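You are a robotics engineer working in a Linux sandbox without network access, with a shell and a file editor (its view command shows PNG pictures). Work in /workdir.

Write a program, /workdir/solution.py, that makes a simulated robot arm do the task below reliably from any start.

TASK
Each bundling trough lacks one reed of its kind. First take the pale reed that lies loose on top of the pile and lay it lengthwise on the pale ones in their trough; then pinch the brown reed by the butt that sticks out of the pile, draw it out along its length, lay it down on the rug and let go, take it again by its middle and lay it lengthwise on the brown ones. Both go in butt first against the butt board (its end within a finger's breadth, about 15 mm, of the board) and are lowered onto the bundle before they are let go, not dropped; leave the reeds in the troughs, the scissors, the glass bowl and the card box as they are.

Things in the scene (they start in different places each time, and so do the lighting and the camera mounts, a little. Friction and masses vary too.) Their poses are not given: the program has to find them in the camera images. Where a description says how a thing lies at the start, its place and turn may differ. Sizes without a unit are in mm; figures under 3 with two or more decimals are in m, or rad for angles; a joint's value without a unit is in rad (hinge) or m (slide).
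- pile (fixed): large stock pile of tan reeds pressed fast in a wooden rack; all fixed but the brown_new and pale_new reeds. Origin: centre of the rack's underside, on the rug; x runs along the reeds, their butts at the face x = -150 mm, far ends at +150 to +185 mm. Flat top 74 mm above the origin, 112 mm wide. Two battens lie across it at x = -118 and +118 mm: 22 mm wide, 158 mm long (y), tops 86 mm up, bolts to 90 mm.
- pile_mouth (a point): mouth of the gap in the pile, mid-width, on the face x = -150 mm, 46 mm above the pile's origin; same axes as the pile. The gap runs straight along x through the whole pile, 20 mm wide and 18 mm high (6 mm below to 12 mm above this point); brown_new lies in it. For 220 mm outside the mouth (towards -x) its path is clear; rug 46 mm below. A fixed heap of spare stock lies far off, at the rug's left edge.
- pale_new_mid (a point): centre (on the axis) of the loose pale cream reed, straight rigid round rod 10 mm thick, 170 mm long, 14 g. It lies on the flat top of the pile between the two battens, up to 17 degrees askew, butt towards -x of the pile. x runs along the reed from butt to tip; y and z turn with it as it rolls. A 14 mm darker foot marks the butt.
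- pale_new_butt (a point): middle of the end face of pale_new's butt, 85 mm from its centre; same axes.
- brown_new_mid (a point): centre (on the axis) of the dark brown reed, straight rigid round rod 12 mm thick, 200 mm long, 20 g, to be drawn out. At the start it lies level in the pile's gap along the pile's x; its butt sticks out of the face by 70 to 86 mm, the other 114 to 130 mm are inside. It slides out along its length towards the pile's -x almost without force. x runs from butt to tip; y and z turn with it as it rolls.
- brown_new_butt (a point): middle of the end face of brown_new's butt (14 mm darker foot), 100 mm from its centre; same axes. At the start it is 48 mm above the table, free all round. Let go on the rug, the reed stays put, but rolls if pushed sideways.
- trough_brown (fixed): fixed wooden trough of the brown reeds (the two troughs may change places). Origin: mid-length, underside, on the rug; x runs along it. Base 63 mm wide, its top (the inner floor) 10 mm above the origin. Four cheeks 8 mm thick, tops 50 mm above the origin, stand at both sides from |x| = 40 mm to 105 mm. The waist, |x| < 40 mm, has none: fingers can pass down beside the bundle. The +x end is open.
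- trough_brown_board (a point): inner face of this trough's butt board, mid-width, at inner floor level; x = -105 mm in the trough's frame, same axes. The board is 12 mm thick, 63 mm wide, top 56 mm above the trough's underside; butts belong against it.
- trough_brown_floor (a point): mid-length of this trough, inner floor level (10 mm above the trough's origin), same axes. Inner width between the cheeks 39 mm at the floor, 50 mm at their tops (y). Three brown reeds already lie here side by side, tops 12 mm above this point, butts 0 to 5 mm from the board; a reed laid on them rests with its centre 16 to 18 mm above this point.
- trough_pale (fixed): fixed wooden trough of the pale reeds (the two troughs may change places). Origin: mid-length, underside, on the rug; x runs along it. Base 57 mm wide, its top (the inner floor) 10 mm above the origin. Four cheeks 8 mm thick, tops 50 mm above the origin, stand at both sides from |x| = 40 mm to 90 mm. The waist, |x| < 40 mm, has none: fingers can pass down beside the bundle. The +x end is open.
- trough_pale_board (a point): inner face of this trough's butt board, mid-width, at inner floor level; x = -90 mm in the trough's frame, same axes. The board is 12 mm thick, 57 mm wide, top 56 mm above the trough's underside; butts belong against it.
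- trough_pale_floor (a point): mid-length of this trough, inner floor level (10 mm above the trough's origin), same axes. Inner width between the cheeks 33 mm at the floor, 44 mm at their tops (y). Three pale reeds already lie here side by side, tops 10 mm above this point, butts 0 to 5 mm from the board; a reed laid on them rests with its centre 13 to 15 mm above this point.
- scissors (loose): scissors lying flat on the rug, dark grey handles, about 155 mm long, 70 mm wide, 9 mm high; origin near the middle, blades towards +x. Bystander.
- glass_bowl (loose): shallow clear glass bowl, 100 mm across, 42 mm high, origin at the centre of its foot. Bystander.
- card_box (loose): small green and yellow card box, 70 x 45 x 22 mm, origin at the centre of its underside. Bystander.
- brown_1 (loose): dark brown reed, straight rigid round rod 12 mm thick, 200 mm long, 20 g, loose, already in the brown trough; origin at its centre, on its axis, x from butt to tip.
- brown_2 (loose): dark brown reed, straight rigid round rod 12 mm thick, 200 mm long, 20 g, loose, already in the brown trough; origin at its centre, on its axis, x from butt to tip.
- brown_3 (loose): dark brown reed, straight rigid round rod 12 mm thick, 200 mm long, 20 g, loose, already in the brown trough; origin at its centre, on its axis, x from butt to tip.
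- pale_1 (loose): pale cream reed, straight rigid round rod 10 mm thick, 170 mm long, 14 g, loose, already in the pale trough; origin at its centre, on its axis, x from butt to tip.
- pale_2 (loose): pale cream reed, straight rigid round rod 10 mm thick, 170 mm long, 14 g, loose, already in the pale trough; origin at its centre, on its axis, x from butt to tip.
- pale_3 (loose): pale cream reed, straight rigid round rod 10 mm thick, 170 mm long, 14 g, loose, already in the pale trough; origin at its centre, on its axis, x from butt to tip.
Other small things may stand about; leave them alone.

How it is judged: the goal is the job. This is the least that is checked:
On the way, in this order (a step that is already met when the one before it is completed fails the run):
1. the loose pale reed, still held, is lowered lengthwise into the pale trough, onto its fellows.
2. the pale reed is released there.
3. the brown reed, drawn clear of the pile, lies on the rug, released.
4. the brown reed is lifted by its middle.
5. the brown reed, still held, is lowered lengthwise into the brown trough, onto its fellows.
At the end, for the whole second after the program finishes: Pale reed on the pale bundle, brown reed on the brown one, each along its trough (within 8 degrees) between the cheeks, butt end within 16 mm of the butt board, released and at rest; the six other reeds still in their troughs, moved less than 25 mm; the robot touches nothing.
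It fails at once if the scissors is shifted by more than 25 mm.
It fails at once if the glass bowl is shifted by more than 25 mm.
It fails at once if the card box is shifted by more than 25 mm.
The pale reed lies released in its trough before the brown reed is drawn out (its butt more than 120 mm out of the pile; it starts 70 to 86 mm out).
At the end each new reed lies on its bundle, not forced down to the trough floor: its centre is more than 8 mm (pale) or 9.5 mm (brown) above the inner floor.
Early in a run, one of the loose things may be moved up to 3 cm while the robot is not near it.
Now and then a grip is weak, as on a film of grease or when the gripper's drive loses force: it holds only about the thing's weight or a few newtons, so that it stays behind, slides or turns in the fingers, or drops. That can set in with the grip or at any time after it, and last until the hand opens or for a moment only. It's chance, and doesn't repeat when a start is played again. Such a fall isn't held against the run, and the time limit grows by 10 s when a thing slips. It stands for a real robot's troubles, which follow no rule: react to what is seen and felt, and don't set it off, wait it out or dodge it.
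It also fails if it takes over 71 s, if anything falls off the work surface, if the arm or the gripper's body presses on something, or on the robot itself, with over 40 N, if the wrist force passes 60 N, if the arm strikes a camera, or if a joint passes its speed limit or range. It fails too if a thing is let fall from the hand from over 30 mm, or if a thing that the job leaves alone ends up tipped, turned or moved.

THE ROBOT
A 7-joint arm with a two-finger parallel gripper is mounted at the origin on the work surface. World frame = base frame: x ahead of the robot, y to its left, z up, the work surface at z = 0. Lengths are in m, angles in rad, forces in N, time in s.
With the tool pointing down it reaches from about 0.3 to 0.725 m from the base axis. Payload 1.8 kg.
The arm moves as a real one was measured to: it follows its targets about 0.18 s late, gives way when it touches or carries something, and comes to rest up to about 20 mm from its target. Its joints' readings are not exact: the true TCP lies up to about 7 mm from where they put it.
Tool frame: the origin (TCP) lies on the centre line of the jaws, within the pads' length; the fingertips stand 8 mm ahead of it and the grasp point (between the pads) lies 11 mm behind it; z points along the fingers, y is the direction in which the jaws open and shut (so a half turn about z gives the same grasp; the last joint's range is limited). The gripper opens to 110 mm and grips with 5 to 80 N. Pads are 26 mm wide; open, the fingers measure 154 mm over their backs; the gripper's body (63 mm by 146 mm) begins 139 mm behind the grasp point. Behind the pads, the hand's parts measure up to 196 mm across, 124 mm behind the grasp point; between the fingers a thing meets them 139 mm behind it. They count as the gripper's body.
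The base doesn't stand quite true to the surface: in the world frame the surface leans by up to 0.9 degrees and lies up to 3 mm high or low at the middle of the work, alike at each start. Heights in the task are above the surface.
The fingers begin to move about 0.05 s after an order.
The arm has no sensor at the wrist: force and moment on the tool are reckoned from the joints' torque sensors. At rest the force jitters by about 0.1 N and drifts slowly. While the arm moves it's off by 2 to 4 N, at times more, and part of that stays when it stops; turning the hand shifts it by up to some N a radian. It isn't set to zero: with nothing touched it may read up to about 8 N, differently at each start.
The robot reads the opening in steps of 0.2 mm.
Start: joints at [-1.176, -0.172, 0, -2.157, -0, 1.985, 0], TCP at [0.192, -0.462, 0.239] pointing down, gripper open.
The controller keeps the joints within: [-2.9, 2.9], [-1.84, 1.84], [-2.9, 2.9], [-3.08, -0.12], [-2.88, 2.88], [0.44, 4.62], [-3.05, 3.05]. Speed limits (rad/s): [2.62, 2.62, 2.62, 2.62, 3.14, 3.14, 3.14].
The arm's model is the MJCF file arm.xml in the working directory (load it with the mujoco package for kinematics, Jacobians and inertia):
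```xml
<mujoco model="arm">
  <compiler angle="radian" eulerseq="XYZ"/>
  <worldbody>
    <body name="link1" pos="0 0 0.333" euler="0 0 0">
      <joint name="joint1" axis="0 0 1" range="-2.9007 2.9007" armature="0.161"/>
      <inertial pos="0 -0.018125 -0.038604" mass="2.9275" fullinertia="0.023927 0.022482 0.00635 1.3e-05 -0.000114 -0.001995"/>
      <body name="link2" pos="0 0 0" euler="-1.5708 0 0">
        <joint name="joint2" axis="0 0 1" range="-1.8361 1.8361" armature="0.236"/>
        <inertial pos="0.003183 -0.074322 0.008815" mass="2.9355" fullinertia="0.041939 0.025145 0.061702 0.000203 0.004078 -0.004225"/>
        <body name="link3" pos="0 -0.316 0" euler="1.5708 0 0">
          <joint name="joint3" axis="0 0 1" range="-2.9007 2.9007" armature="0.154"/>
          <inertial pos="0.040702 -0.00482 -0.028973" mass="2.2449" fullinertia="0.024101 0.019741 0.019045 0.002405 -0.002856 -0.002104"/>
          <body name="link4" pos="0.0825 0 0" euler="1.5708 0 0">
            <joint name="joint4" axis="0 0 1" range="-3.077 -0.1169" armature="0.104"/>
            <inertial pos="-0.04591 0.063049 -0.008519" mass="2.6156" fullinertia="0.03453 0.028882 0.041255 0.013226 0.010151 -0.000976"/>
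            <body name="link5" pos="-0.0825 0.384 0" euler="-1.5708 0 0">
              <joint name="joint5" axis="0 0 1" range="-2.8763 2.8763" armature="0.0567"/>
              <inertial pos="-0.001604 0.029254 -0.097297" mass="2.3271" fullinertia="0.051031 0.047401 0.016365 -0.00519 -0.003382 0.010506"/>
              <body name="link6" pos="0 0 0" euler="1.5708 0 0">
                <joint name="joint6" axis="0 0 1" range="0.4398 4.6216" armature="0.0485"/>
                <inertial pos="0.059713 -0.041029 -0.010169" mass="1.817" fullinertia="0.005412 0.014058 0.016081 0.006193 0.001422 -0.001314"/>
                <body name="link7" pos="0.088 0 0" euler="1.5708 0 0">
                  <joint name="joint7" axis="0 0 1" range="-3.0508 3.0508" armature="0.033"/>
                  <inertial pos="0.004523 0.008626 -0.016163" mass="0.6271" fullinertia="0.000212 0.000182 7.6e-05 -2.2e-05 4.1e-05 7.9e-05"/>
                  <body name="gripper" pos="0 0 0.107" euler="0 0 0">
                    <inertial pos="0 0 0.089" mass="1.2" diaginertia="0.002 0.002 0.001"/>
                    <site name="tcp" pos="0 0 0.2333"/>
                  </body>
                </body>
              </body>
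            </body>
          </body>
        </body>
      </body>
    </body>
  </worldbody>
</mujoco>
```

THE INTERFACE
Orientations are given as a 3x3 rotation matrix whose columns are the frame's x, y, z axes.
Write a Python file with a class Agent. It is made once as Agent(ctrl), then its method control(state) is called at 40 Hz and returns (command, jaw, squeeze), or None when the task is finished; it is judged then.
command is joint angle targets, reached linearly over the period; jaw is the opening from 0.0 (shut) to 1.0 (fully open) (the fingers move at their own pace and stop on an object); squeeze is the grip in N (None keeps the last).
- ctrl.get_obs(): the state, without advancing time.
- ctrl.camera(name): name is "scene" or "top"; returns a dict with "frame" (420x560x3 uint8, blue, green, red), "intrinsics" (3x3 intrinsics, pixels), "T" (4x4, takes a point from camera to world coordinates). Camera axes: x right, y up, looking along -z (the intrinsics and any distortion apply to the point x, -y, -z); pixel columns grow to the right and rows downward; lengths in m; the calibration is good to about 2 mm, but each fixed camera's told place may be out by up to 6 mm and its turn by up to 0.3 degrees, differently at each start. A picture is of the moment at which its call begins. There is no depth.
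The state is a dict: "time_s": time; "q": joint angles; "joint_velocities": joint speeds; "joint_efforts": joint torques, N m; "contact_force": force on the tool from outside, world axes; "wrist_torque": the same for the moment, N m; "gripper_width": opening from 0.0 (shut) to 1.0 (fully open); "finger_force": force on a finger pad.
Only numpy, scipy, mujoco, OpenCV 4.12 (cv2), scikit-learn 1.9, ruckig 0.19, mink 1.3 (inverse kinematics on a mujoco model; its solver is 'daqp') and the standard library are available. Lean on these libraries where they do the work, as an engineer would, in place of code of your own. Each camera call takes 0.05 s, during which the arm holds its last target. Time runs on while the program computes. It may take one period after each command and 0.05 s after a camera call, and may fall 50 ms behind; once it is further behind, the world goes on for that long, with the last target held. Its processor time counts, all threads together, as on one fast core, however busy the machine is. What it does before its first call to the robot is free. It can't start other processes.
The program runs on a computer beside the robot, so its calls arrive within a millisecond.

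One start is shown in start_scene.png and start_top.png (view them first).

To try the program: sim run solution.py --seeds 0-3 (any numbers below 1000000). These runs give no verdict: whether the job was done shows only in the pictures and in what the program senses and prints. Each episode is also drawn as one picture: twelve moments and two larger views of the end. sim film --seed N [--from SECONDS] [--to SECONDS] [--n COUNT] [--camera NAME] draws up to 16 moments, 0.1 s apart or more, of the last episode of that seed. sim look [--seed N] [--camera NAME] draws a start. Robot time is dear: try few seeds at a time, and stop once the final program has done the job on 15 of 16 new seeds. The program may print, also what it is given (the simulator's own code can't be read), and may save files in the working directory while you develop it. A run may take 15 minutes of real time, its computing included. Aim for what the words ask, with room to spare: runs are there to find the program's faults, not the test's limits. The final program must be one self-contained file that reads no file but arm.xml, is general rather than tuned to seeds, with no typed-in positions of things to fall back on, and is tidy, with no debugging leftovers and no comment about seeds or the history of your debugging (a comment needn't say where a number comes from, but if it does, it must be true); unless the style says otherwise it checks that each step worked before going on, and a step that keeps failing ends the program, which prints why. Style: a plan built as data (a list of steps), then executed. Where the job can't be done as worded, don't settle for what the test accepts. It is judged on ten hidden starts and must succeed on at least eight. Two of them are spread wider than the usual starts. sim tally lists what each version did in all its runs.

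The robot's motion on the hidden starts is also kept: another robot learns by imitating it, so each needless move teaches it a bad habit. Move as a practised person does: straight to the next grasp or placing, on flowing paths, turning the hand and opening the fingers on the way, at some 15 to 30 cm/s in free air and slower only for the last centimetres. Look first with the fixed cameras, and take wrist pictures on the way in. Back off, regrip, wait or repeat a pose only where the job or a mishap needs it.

View /workdir/start_scene.png

View /workdir/start_top.png

```bash
cd /workdir; ls -la; sim --help; sim run --help; sim look --help; sim film --help; nproc; python -V
```

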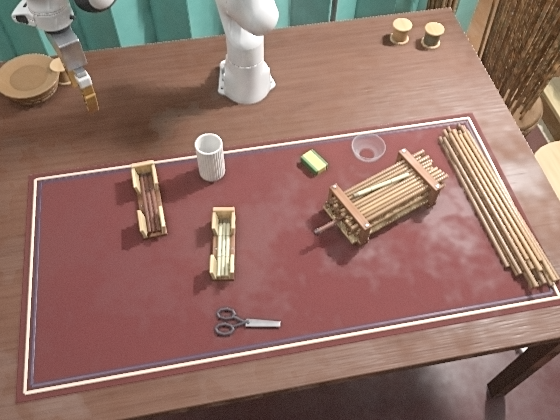

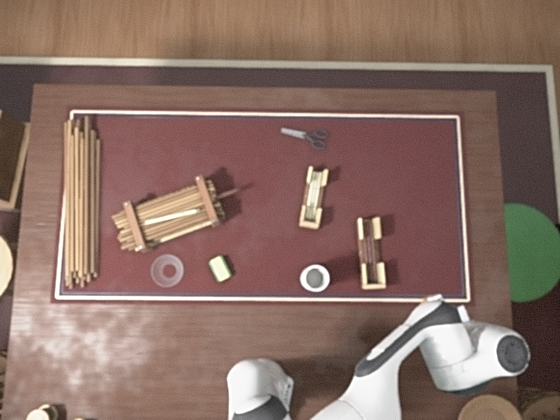

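```text
total 716
drwxr-xr-x  3 agent agent   4096 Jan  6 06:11 .
drwxr-xr-x 23 root  root    4096 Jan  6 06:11 ..
-rw-r--r--  1 agent agent   2518 Jan  1  1970 arm.xml
drwxr-xr-x  2 agent agent   4096 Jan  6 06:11 pics
-rw-r--r--  1 agent agent 366285 Jan  1  1970 start_scene.png
-rw-r--r--  1 agent agent 346143 Jan  1  1970 start_top.png
usage: sim [-h] {run,look,film,tally} ...

positional arguments:
  {run,look,film,tally}

options:
  -h, --help            show this help message and exit
usage: sim run [-h] [--seeds SEEDS] [--film] program

positional arguments:
  program

options:
  -h, --help     show this help message and exit
  --seeds SEEDS
  --film
usage: sim look [-h] [--seed SEED] [--camera CAMERA]

options:
  -h, --help       show this help message and exit
  --seed SEED
  --camera CAMERA
usage: sim film [-h] [--seed SEED] [--from START] [--to STOP] [--n N]
                [--camera CAMERA]

options:
  -h, --help       show this help message and exit
  --seed SEED
  --from START
  --to STOP
  --n N
  --camera CAMERA
4
Python 3.13.15
```

```bash
cd /workdir; mkdir -p data; cat > cap.py <<'E'
import numpy as np, pickle, time, os
class Agent:
    def __init__(s, ctrl):
        s.c=ctrl
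    def control(s, st):
        d={'st':st}
        for n in ('scene','top'):
            d[n]=[s.c.camera(n) for _ in range(2)]
        k=len(os.listdir('data'))
        pickle.dump(d,open(f'data/c{k}.pkl','wb'))
        print(k,st); 
        for n in ('scene','top'): print({a:b for a,b in d[n][0].items() if a!='frame'})
        return None
E
time sim run cap.py --seeds 0-1; ls pics data; time sim look --seed 2; sim tally
```

```text
seed 0: ran (1.5 s)
  peaks (forces smoothed over 0.04 s; joint_speed as a share of its limit): {'wrist_N': 0.07, 'joint_speed': 0.0}
  printed:
    1 {'time_s': 0.0, 'q': array([-1.17601296e+00, -1.70487170e-01,  2.39709152e-05, -2.15624151e+00,
            9.61414746e-07,  1.98538177e+00,  2.33950029e-05]), 'joint_velocities': array([-7.78364906e-04,  8.55837289e-05, -7.13114000e-04,  2.91694699e-04,
            1.16066604e-04,  8.16726848e-04,  5.30897116e-04]), 'joint_efforts': array([ -0.87073415, -28.00062442,  -0.9450645 ,  26.11016133,
             0.37520725,   2.91076439,  -0.042395  ]), 'contact_force': array([ 1.86228724,  1.14804041, -1.76787466]), 'wrist_torque': array([ 0.18155024, -0.23290052,  0.03995315]), 'finger_force': 0.0, 'gripper_width': 1.0000000000000002}
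    {'intrinsics': array([[560.80545199,   0.        , 268.36979003],
           [  0.        , 560.80545199, 213.81690486],
           [  0.        ,   0.        ,   1.        ]]), 'T': array([[ 2.24469776e-01, -8.16249114e-01,  5.32306963e-01,
             1.34565846e+00],
           [ 9.74480481e-01,  1.88612060e-01, -1.21709827e-01,
            -1.88171932e-01],
           [-1.05397462e-03,  5.46042923e-01,  8.37756537e-01,
             1.32266997e+00],
           [ 0.00000000e+00,  0.00000000e+00,  0.00000000e+00,
             1.00000000e+00]])}
    {'intrinsics': array([[468.52824308,   0.        , 275.0416076 ],
           [  0.        , 468.52824308, 203.13445394],
           [  0.        ,   0.        ,   1.        ]]), 'T': array([[-0.00726792,  0.98378926, -0.17918109,  0.30450441],
           [-0.99996322, -0.00633409,  0.00578326, -0.01553054],
           [ 0.00455456,  0.17921654,  0.98379911,  1.51075939],
           [ 0.        ,  0.        ,  0.        ,  1.        ]])}
seed 1: ran (1.5 s)
  peaks (forces smoothed over 0.04 s; joint_speed as a share of its limit): {'wrist_N': 0.07, 'joint_speed': 0.0}
  printed:
    0 {'time_s': 0.0, 'q': array([-1.17599788e+00, -1.70473348e-01,  2.93620861e-06, -2.15625652e+00,
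            5.22220177e-06,  1.98542166e+00, -6.41782218e-06]), 'joint_velocities': array([-0.00068127,  0.00033216,  0.00055362,  0.00086608,  0.00019941,
            0.00031275,  0.00072111]), 'joint_efforts': array([  1.09256048, -27.63853912,   1.02719415,  24.90364396,
             0.85892917,   2.40294367,  -0.14832005]), 'contact_force': array([-0.5007384 , -2.82792672, -0.50264104]), 'wrist_torque': array([-0.03126908,  0.01174721, -0.06168284]), 'finger_force': 0.0, 'gripper_width': 1.0000000000000002}
    {'intrinsics': array([[560.80545199,   0.        , 268.36979003],
           [  0.        , 560.80545199, 213.81690486],
           [  0.        ,   0.        ,   1.        ]]), 'T': array([[ 2.56301872e-01, -8.01955198e-01,  5.39608387e-01,
             1.34810706e+00],
           [ 9.66596354e-01,  2.12116333e-01, -1.43868518e-01,
            -2.09724727e-01],
           [ 9.16353215e-04,  5.58457270e-01,  8.29532783e-01,
             1.28434972e+00],
           [ 0.00000000e+00,  0.00000000e+00,  0.00000000e+00,
             1.00000000e+00]])}
    {'intrinsics': array([[468.52824308,   0.        , 275.0416076 ],
           [  0.        , 468.52824308, 203.13445394],
           [  0.        ,   0.        ,   1.        ]]), 'T': array([[-0.01984401,  0.98246916, -0.18536602,  0.28718828],
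           [-0.9998014 , -0.01984044,  0.00187437, -0.00488143],
           [-0.00183623,  0.1853664 ,  0.98266776,  1.53193688],
           [ 0.        ,  0.        ,  0.        ,  1.        ]])}
2 run
data:
c0.pkl
c1.pkl

pics:
picture: /workdir/pics/look_1.png
version 1, cap.py: 2 runs, on seeds 0-1; peak wrist force 0 N, highest fall 0 mm, largest shift of a thing to be left alone 0 mm
The program as it stands hasn't run.

real	0m8.464s
user	0m0.031s
sys	0m0.012s

real	0m4.537s
user	0m0.044s
sys	0m0.004s
```

```bash
cd /workdir; ls -la pics; python -c "
import cv2;print(cv2.imread('pics/look_1.png').shape)
import pickle
d=pickle.load(open('data/c0.pkl','rb'));print(d['scene'][0].keys())
import numpy as np
for n in ('scene','top'):
  print(np.std(d[n][0]['frame'].astype(float)-d[n][1]['frame'])/1.414)
  cv2.imwrite(f'/tmp/{n}.png',cv2.resize(d[n][0]['frame'],None,fx=3,fy=3,interpolation=cv2.INTER_CUBIC))
"
```

View /workdir/pics/look_1.png

View /tmp/scene.png

View /tmp/top.png

```text
total 368
drwxr-xr-x 2 agent agent   4096 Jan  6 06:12 .
drwxr-xr-x 4 agent agent   4096 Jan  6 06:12 ..
-rw-r--r-- 1 agent agent 367683 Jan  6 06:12 look_1.png
(420, 560, 3)
dict_keys(['frame', 'intrinsics', 'T'])
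2.0687102121327445
3.2000816545958175
```

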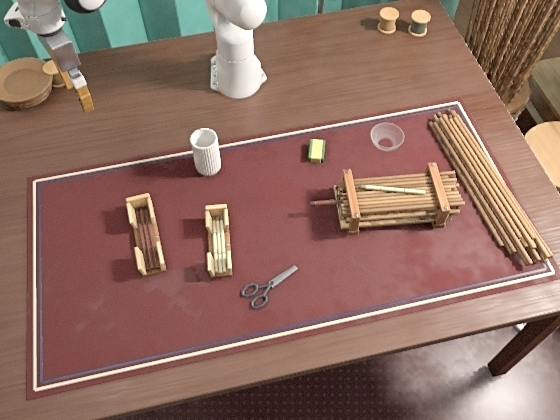

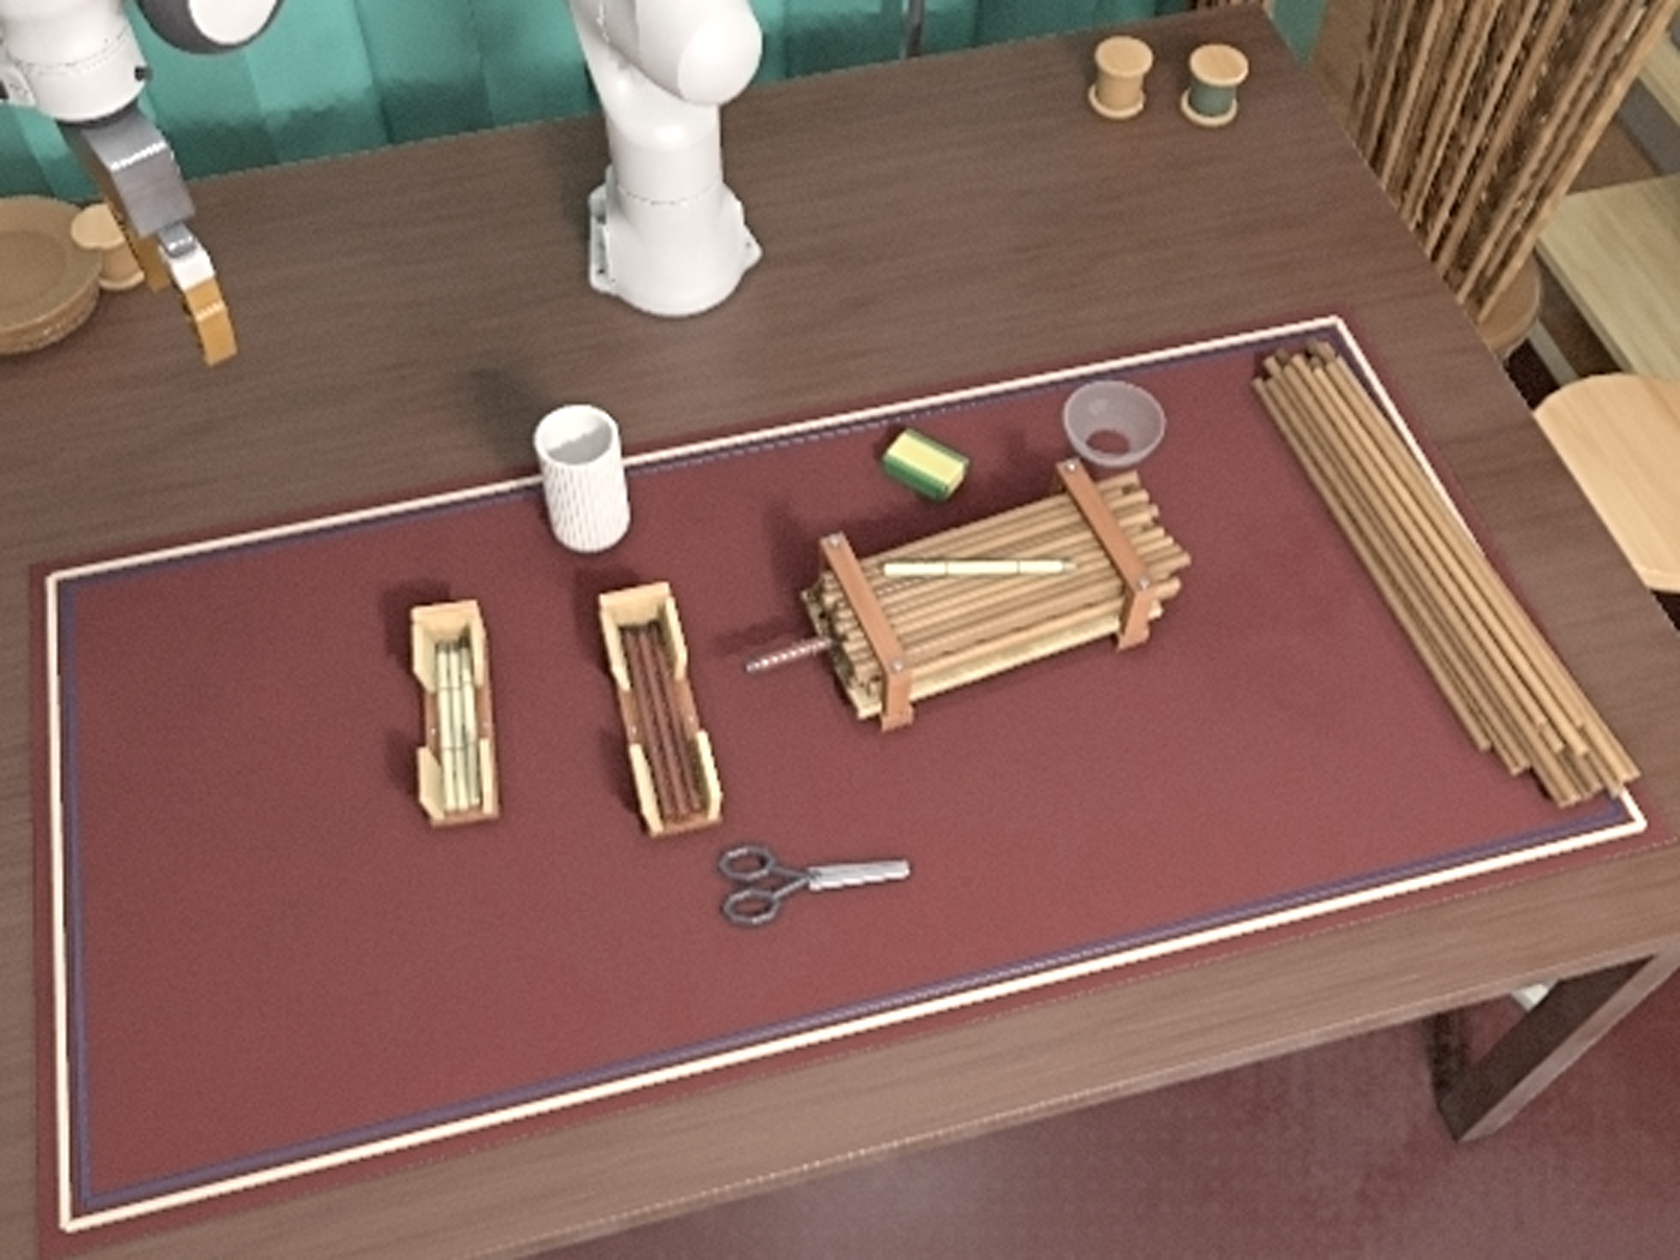

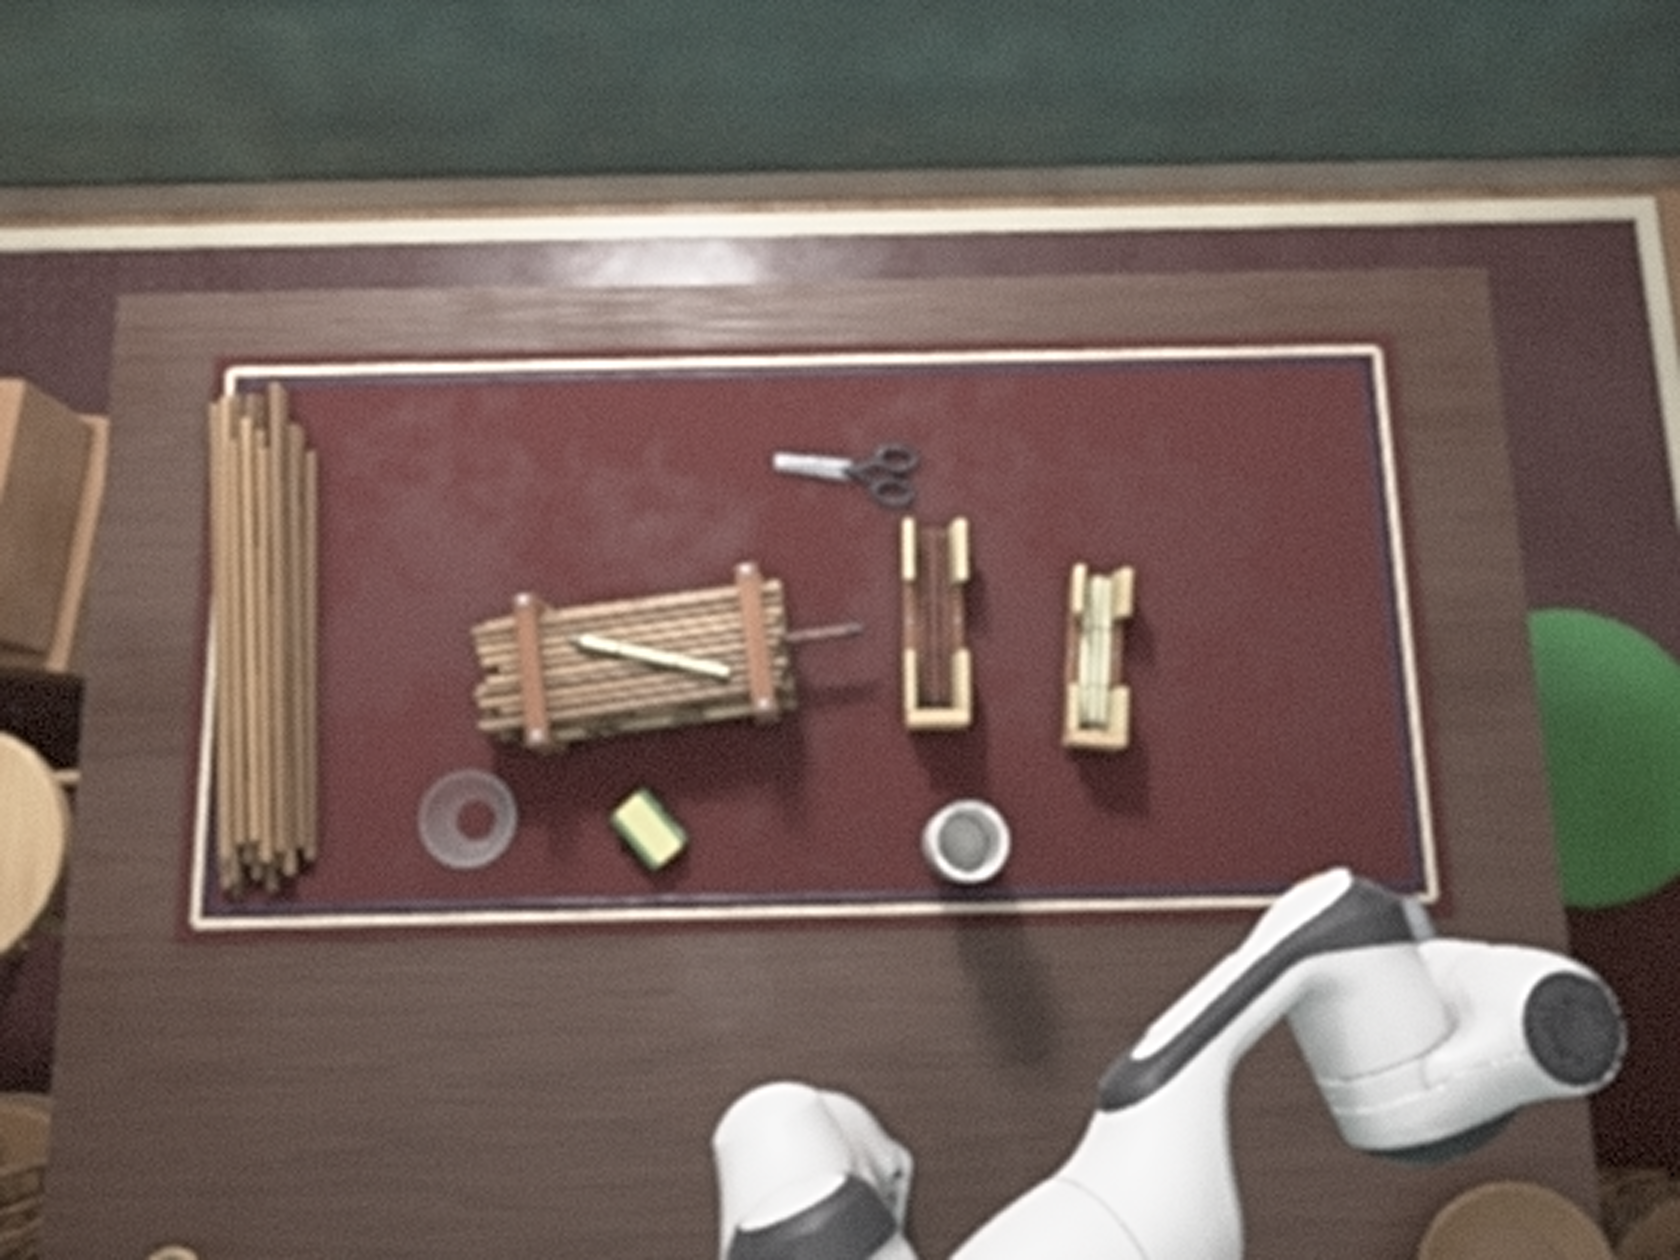

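```bash
cd /workdir; rm data/*; cat > cap.py <<'E'
import numpy as np, pickle
class Agent:
    def __init__(s, ctrl):
        s.c=ctrl
    def control(s, st):
        d={'st':st}
        for n in ('scene','top'):
            d[n]=[s.c.camera(n) for _ in range(2)]
        k=int(abs(d['top'][0]['T'][0,3])*1e7)%100000
        pickle.dump(d,open(f'data/c{k}.pkl','wb'))
        print('key',k)
        return None
E
sim run cap.py --seeds 0-15 | grep -E "^seed|key" | paste - - | awk '{print $2,$NF}' | tr -d : | while read s k; do mv data/c$k.pkl data/s$s.pkl; done; ls data
cat > util.py <<'E'
import numpy as np, cv2, pickle
def load(s): return pickle.load(open(f'/workdir/data/s{s}.pkl','rb'))
def proj(c,P):
    T=c['T'];K=c['intrinsics'];p=(np.asarray(P)-T[:3,3])@T[:3,:3]
    return np.stack([K[0,2]+K[0,0]*p[...,0]/-p[...,2],K[1,2]+K[1,1]*p[...,1]/p[...,2]],-1)
def avg(l): return np.mean([c['frame'] for c in l],0).astype(np.uint8)
def rect(c,img,z,x0=.2,x1=.9,y0=-.65,y1=.7,r=.002):
    X,Y=np.meshgrid(np.arange(x1,x0,-r),np.arange(y1,y0,-r),indexing='ij')
    uv=proj(c,np.stack([X,Y,0*X+z],-1)).astype(np.float32)
    return cv2.remap(img,uv[...,0],uv[...,1],cv2.INTER_CUBIC)
E
python -c "
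from util import *
o=[]
for s in range(16):
  d=load(s);im=rect(d['top'][0],avg(d['top']),0.03,r=.0027);cv2.putText(im,str(s),(5,20),0,.7,(255,255,255),2);o.append(im)
cv2.imwrite('/tmp/a.png',np.vstack([np.hstack(o[i:i+4]) for i in range(0,16,4)]))
"
```

View /tmp/a.png

```text
s0.pkl
s1.pkl
s10.pkl
s11.pkl
s12.pkl
s13.pkl
s14.pkl
s15.pkl
s2.pkl
s3.pkl
s4.pkl
s5.pkl
s6.pkl
s7.pkl
s8.pkl
s9.pkl
```

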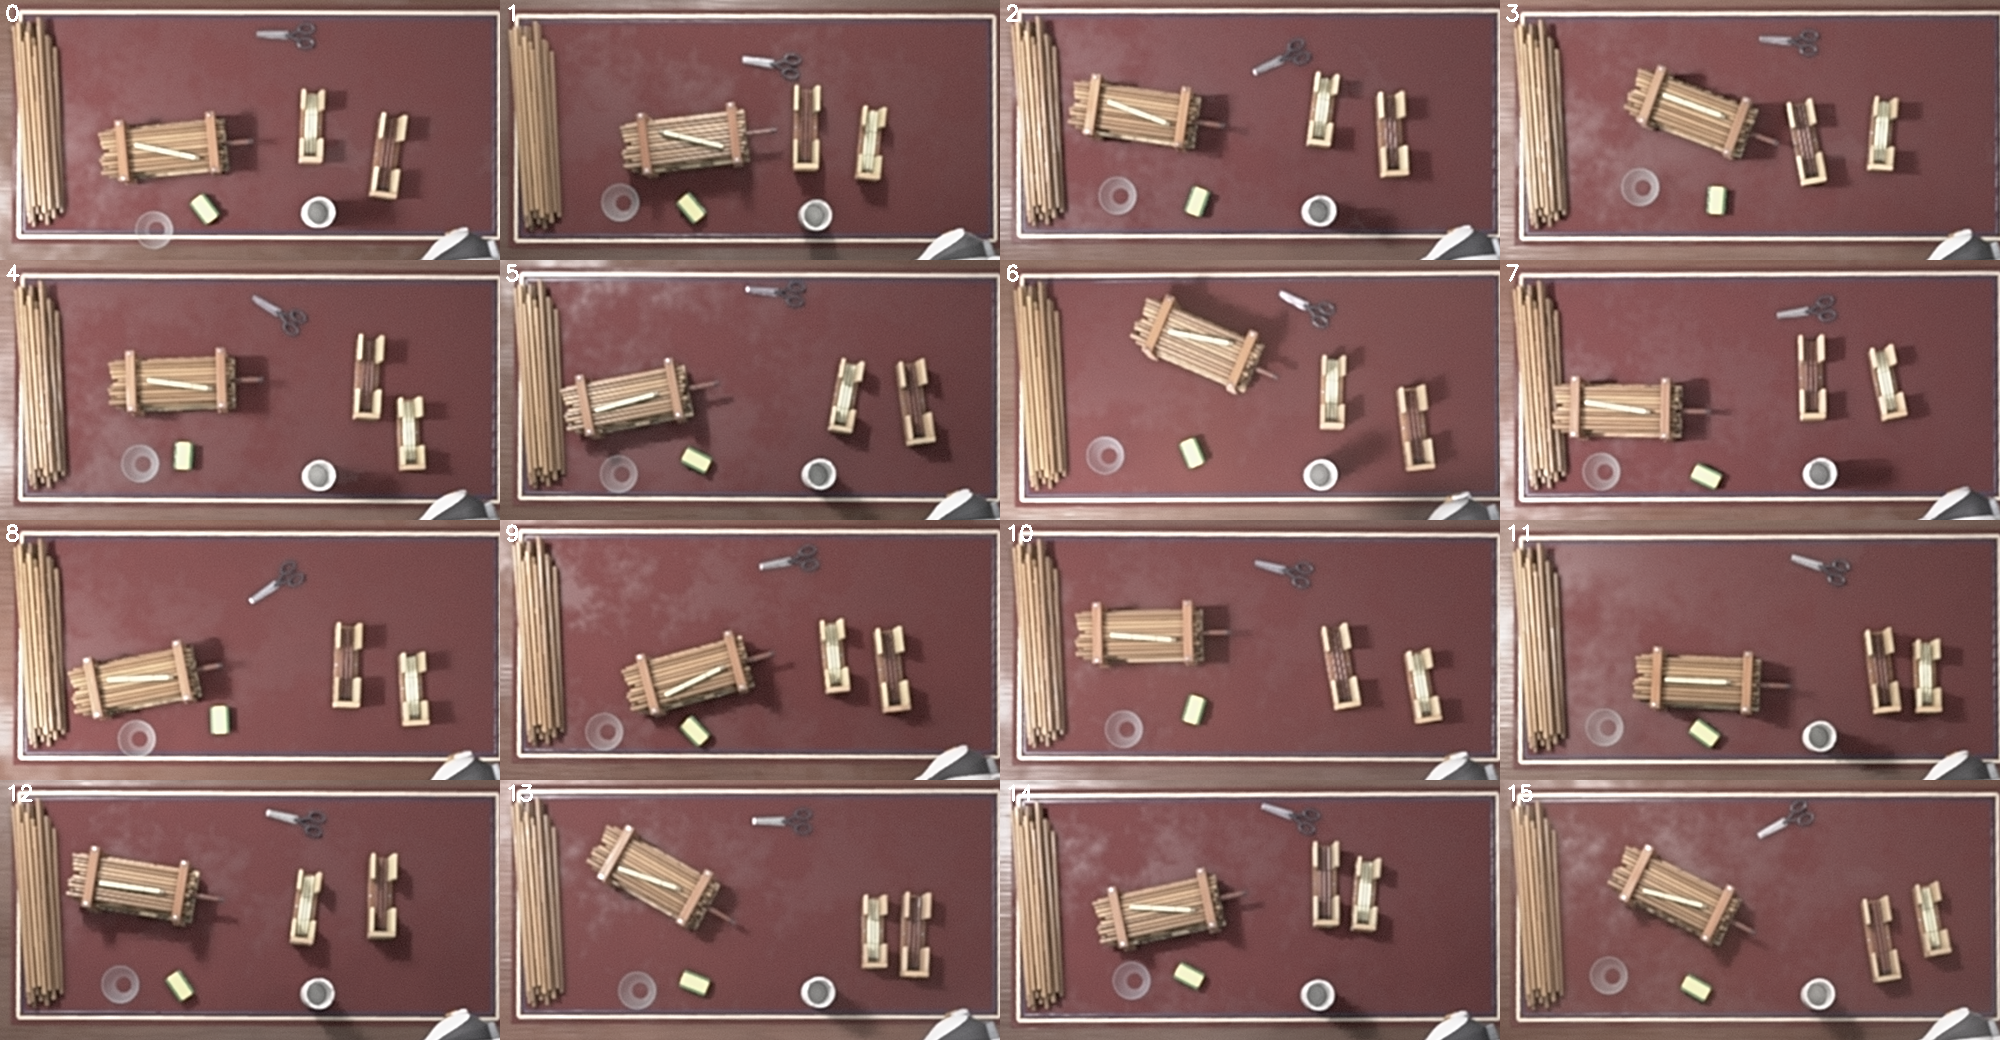

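```bash
cd /workdir; python -c "
from util import *
o=[]
for s in (3,9,6):
  d=load(s);r=[]
  for n in ('top','scene'):
    r.append(rect(d[n][0],avg(d[n]),0.05,x0=.36,x1=.76,y0=-.42,y1=.42,r=.00085))
  o.append(np.hstack(r))
cv2.imwrite('/tmp/a.png',np.vstack(o))
d=load(3);im=avg(d['scene']);cv2.imwrite('/tmp/b.png',cv2.resize(im[150:300,110:430],None,fx=6,fy=6,interpolation=cv2.INTER_CUBIC))
"
```

View /tmp/a.png

View /tmp/b.png

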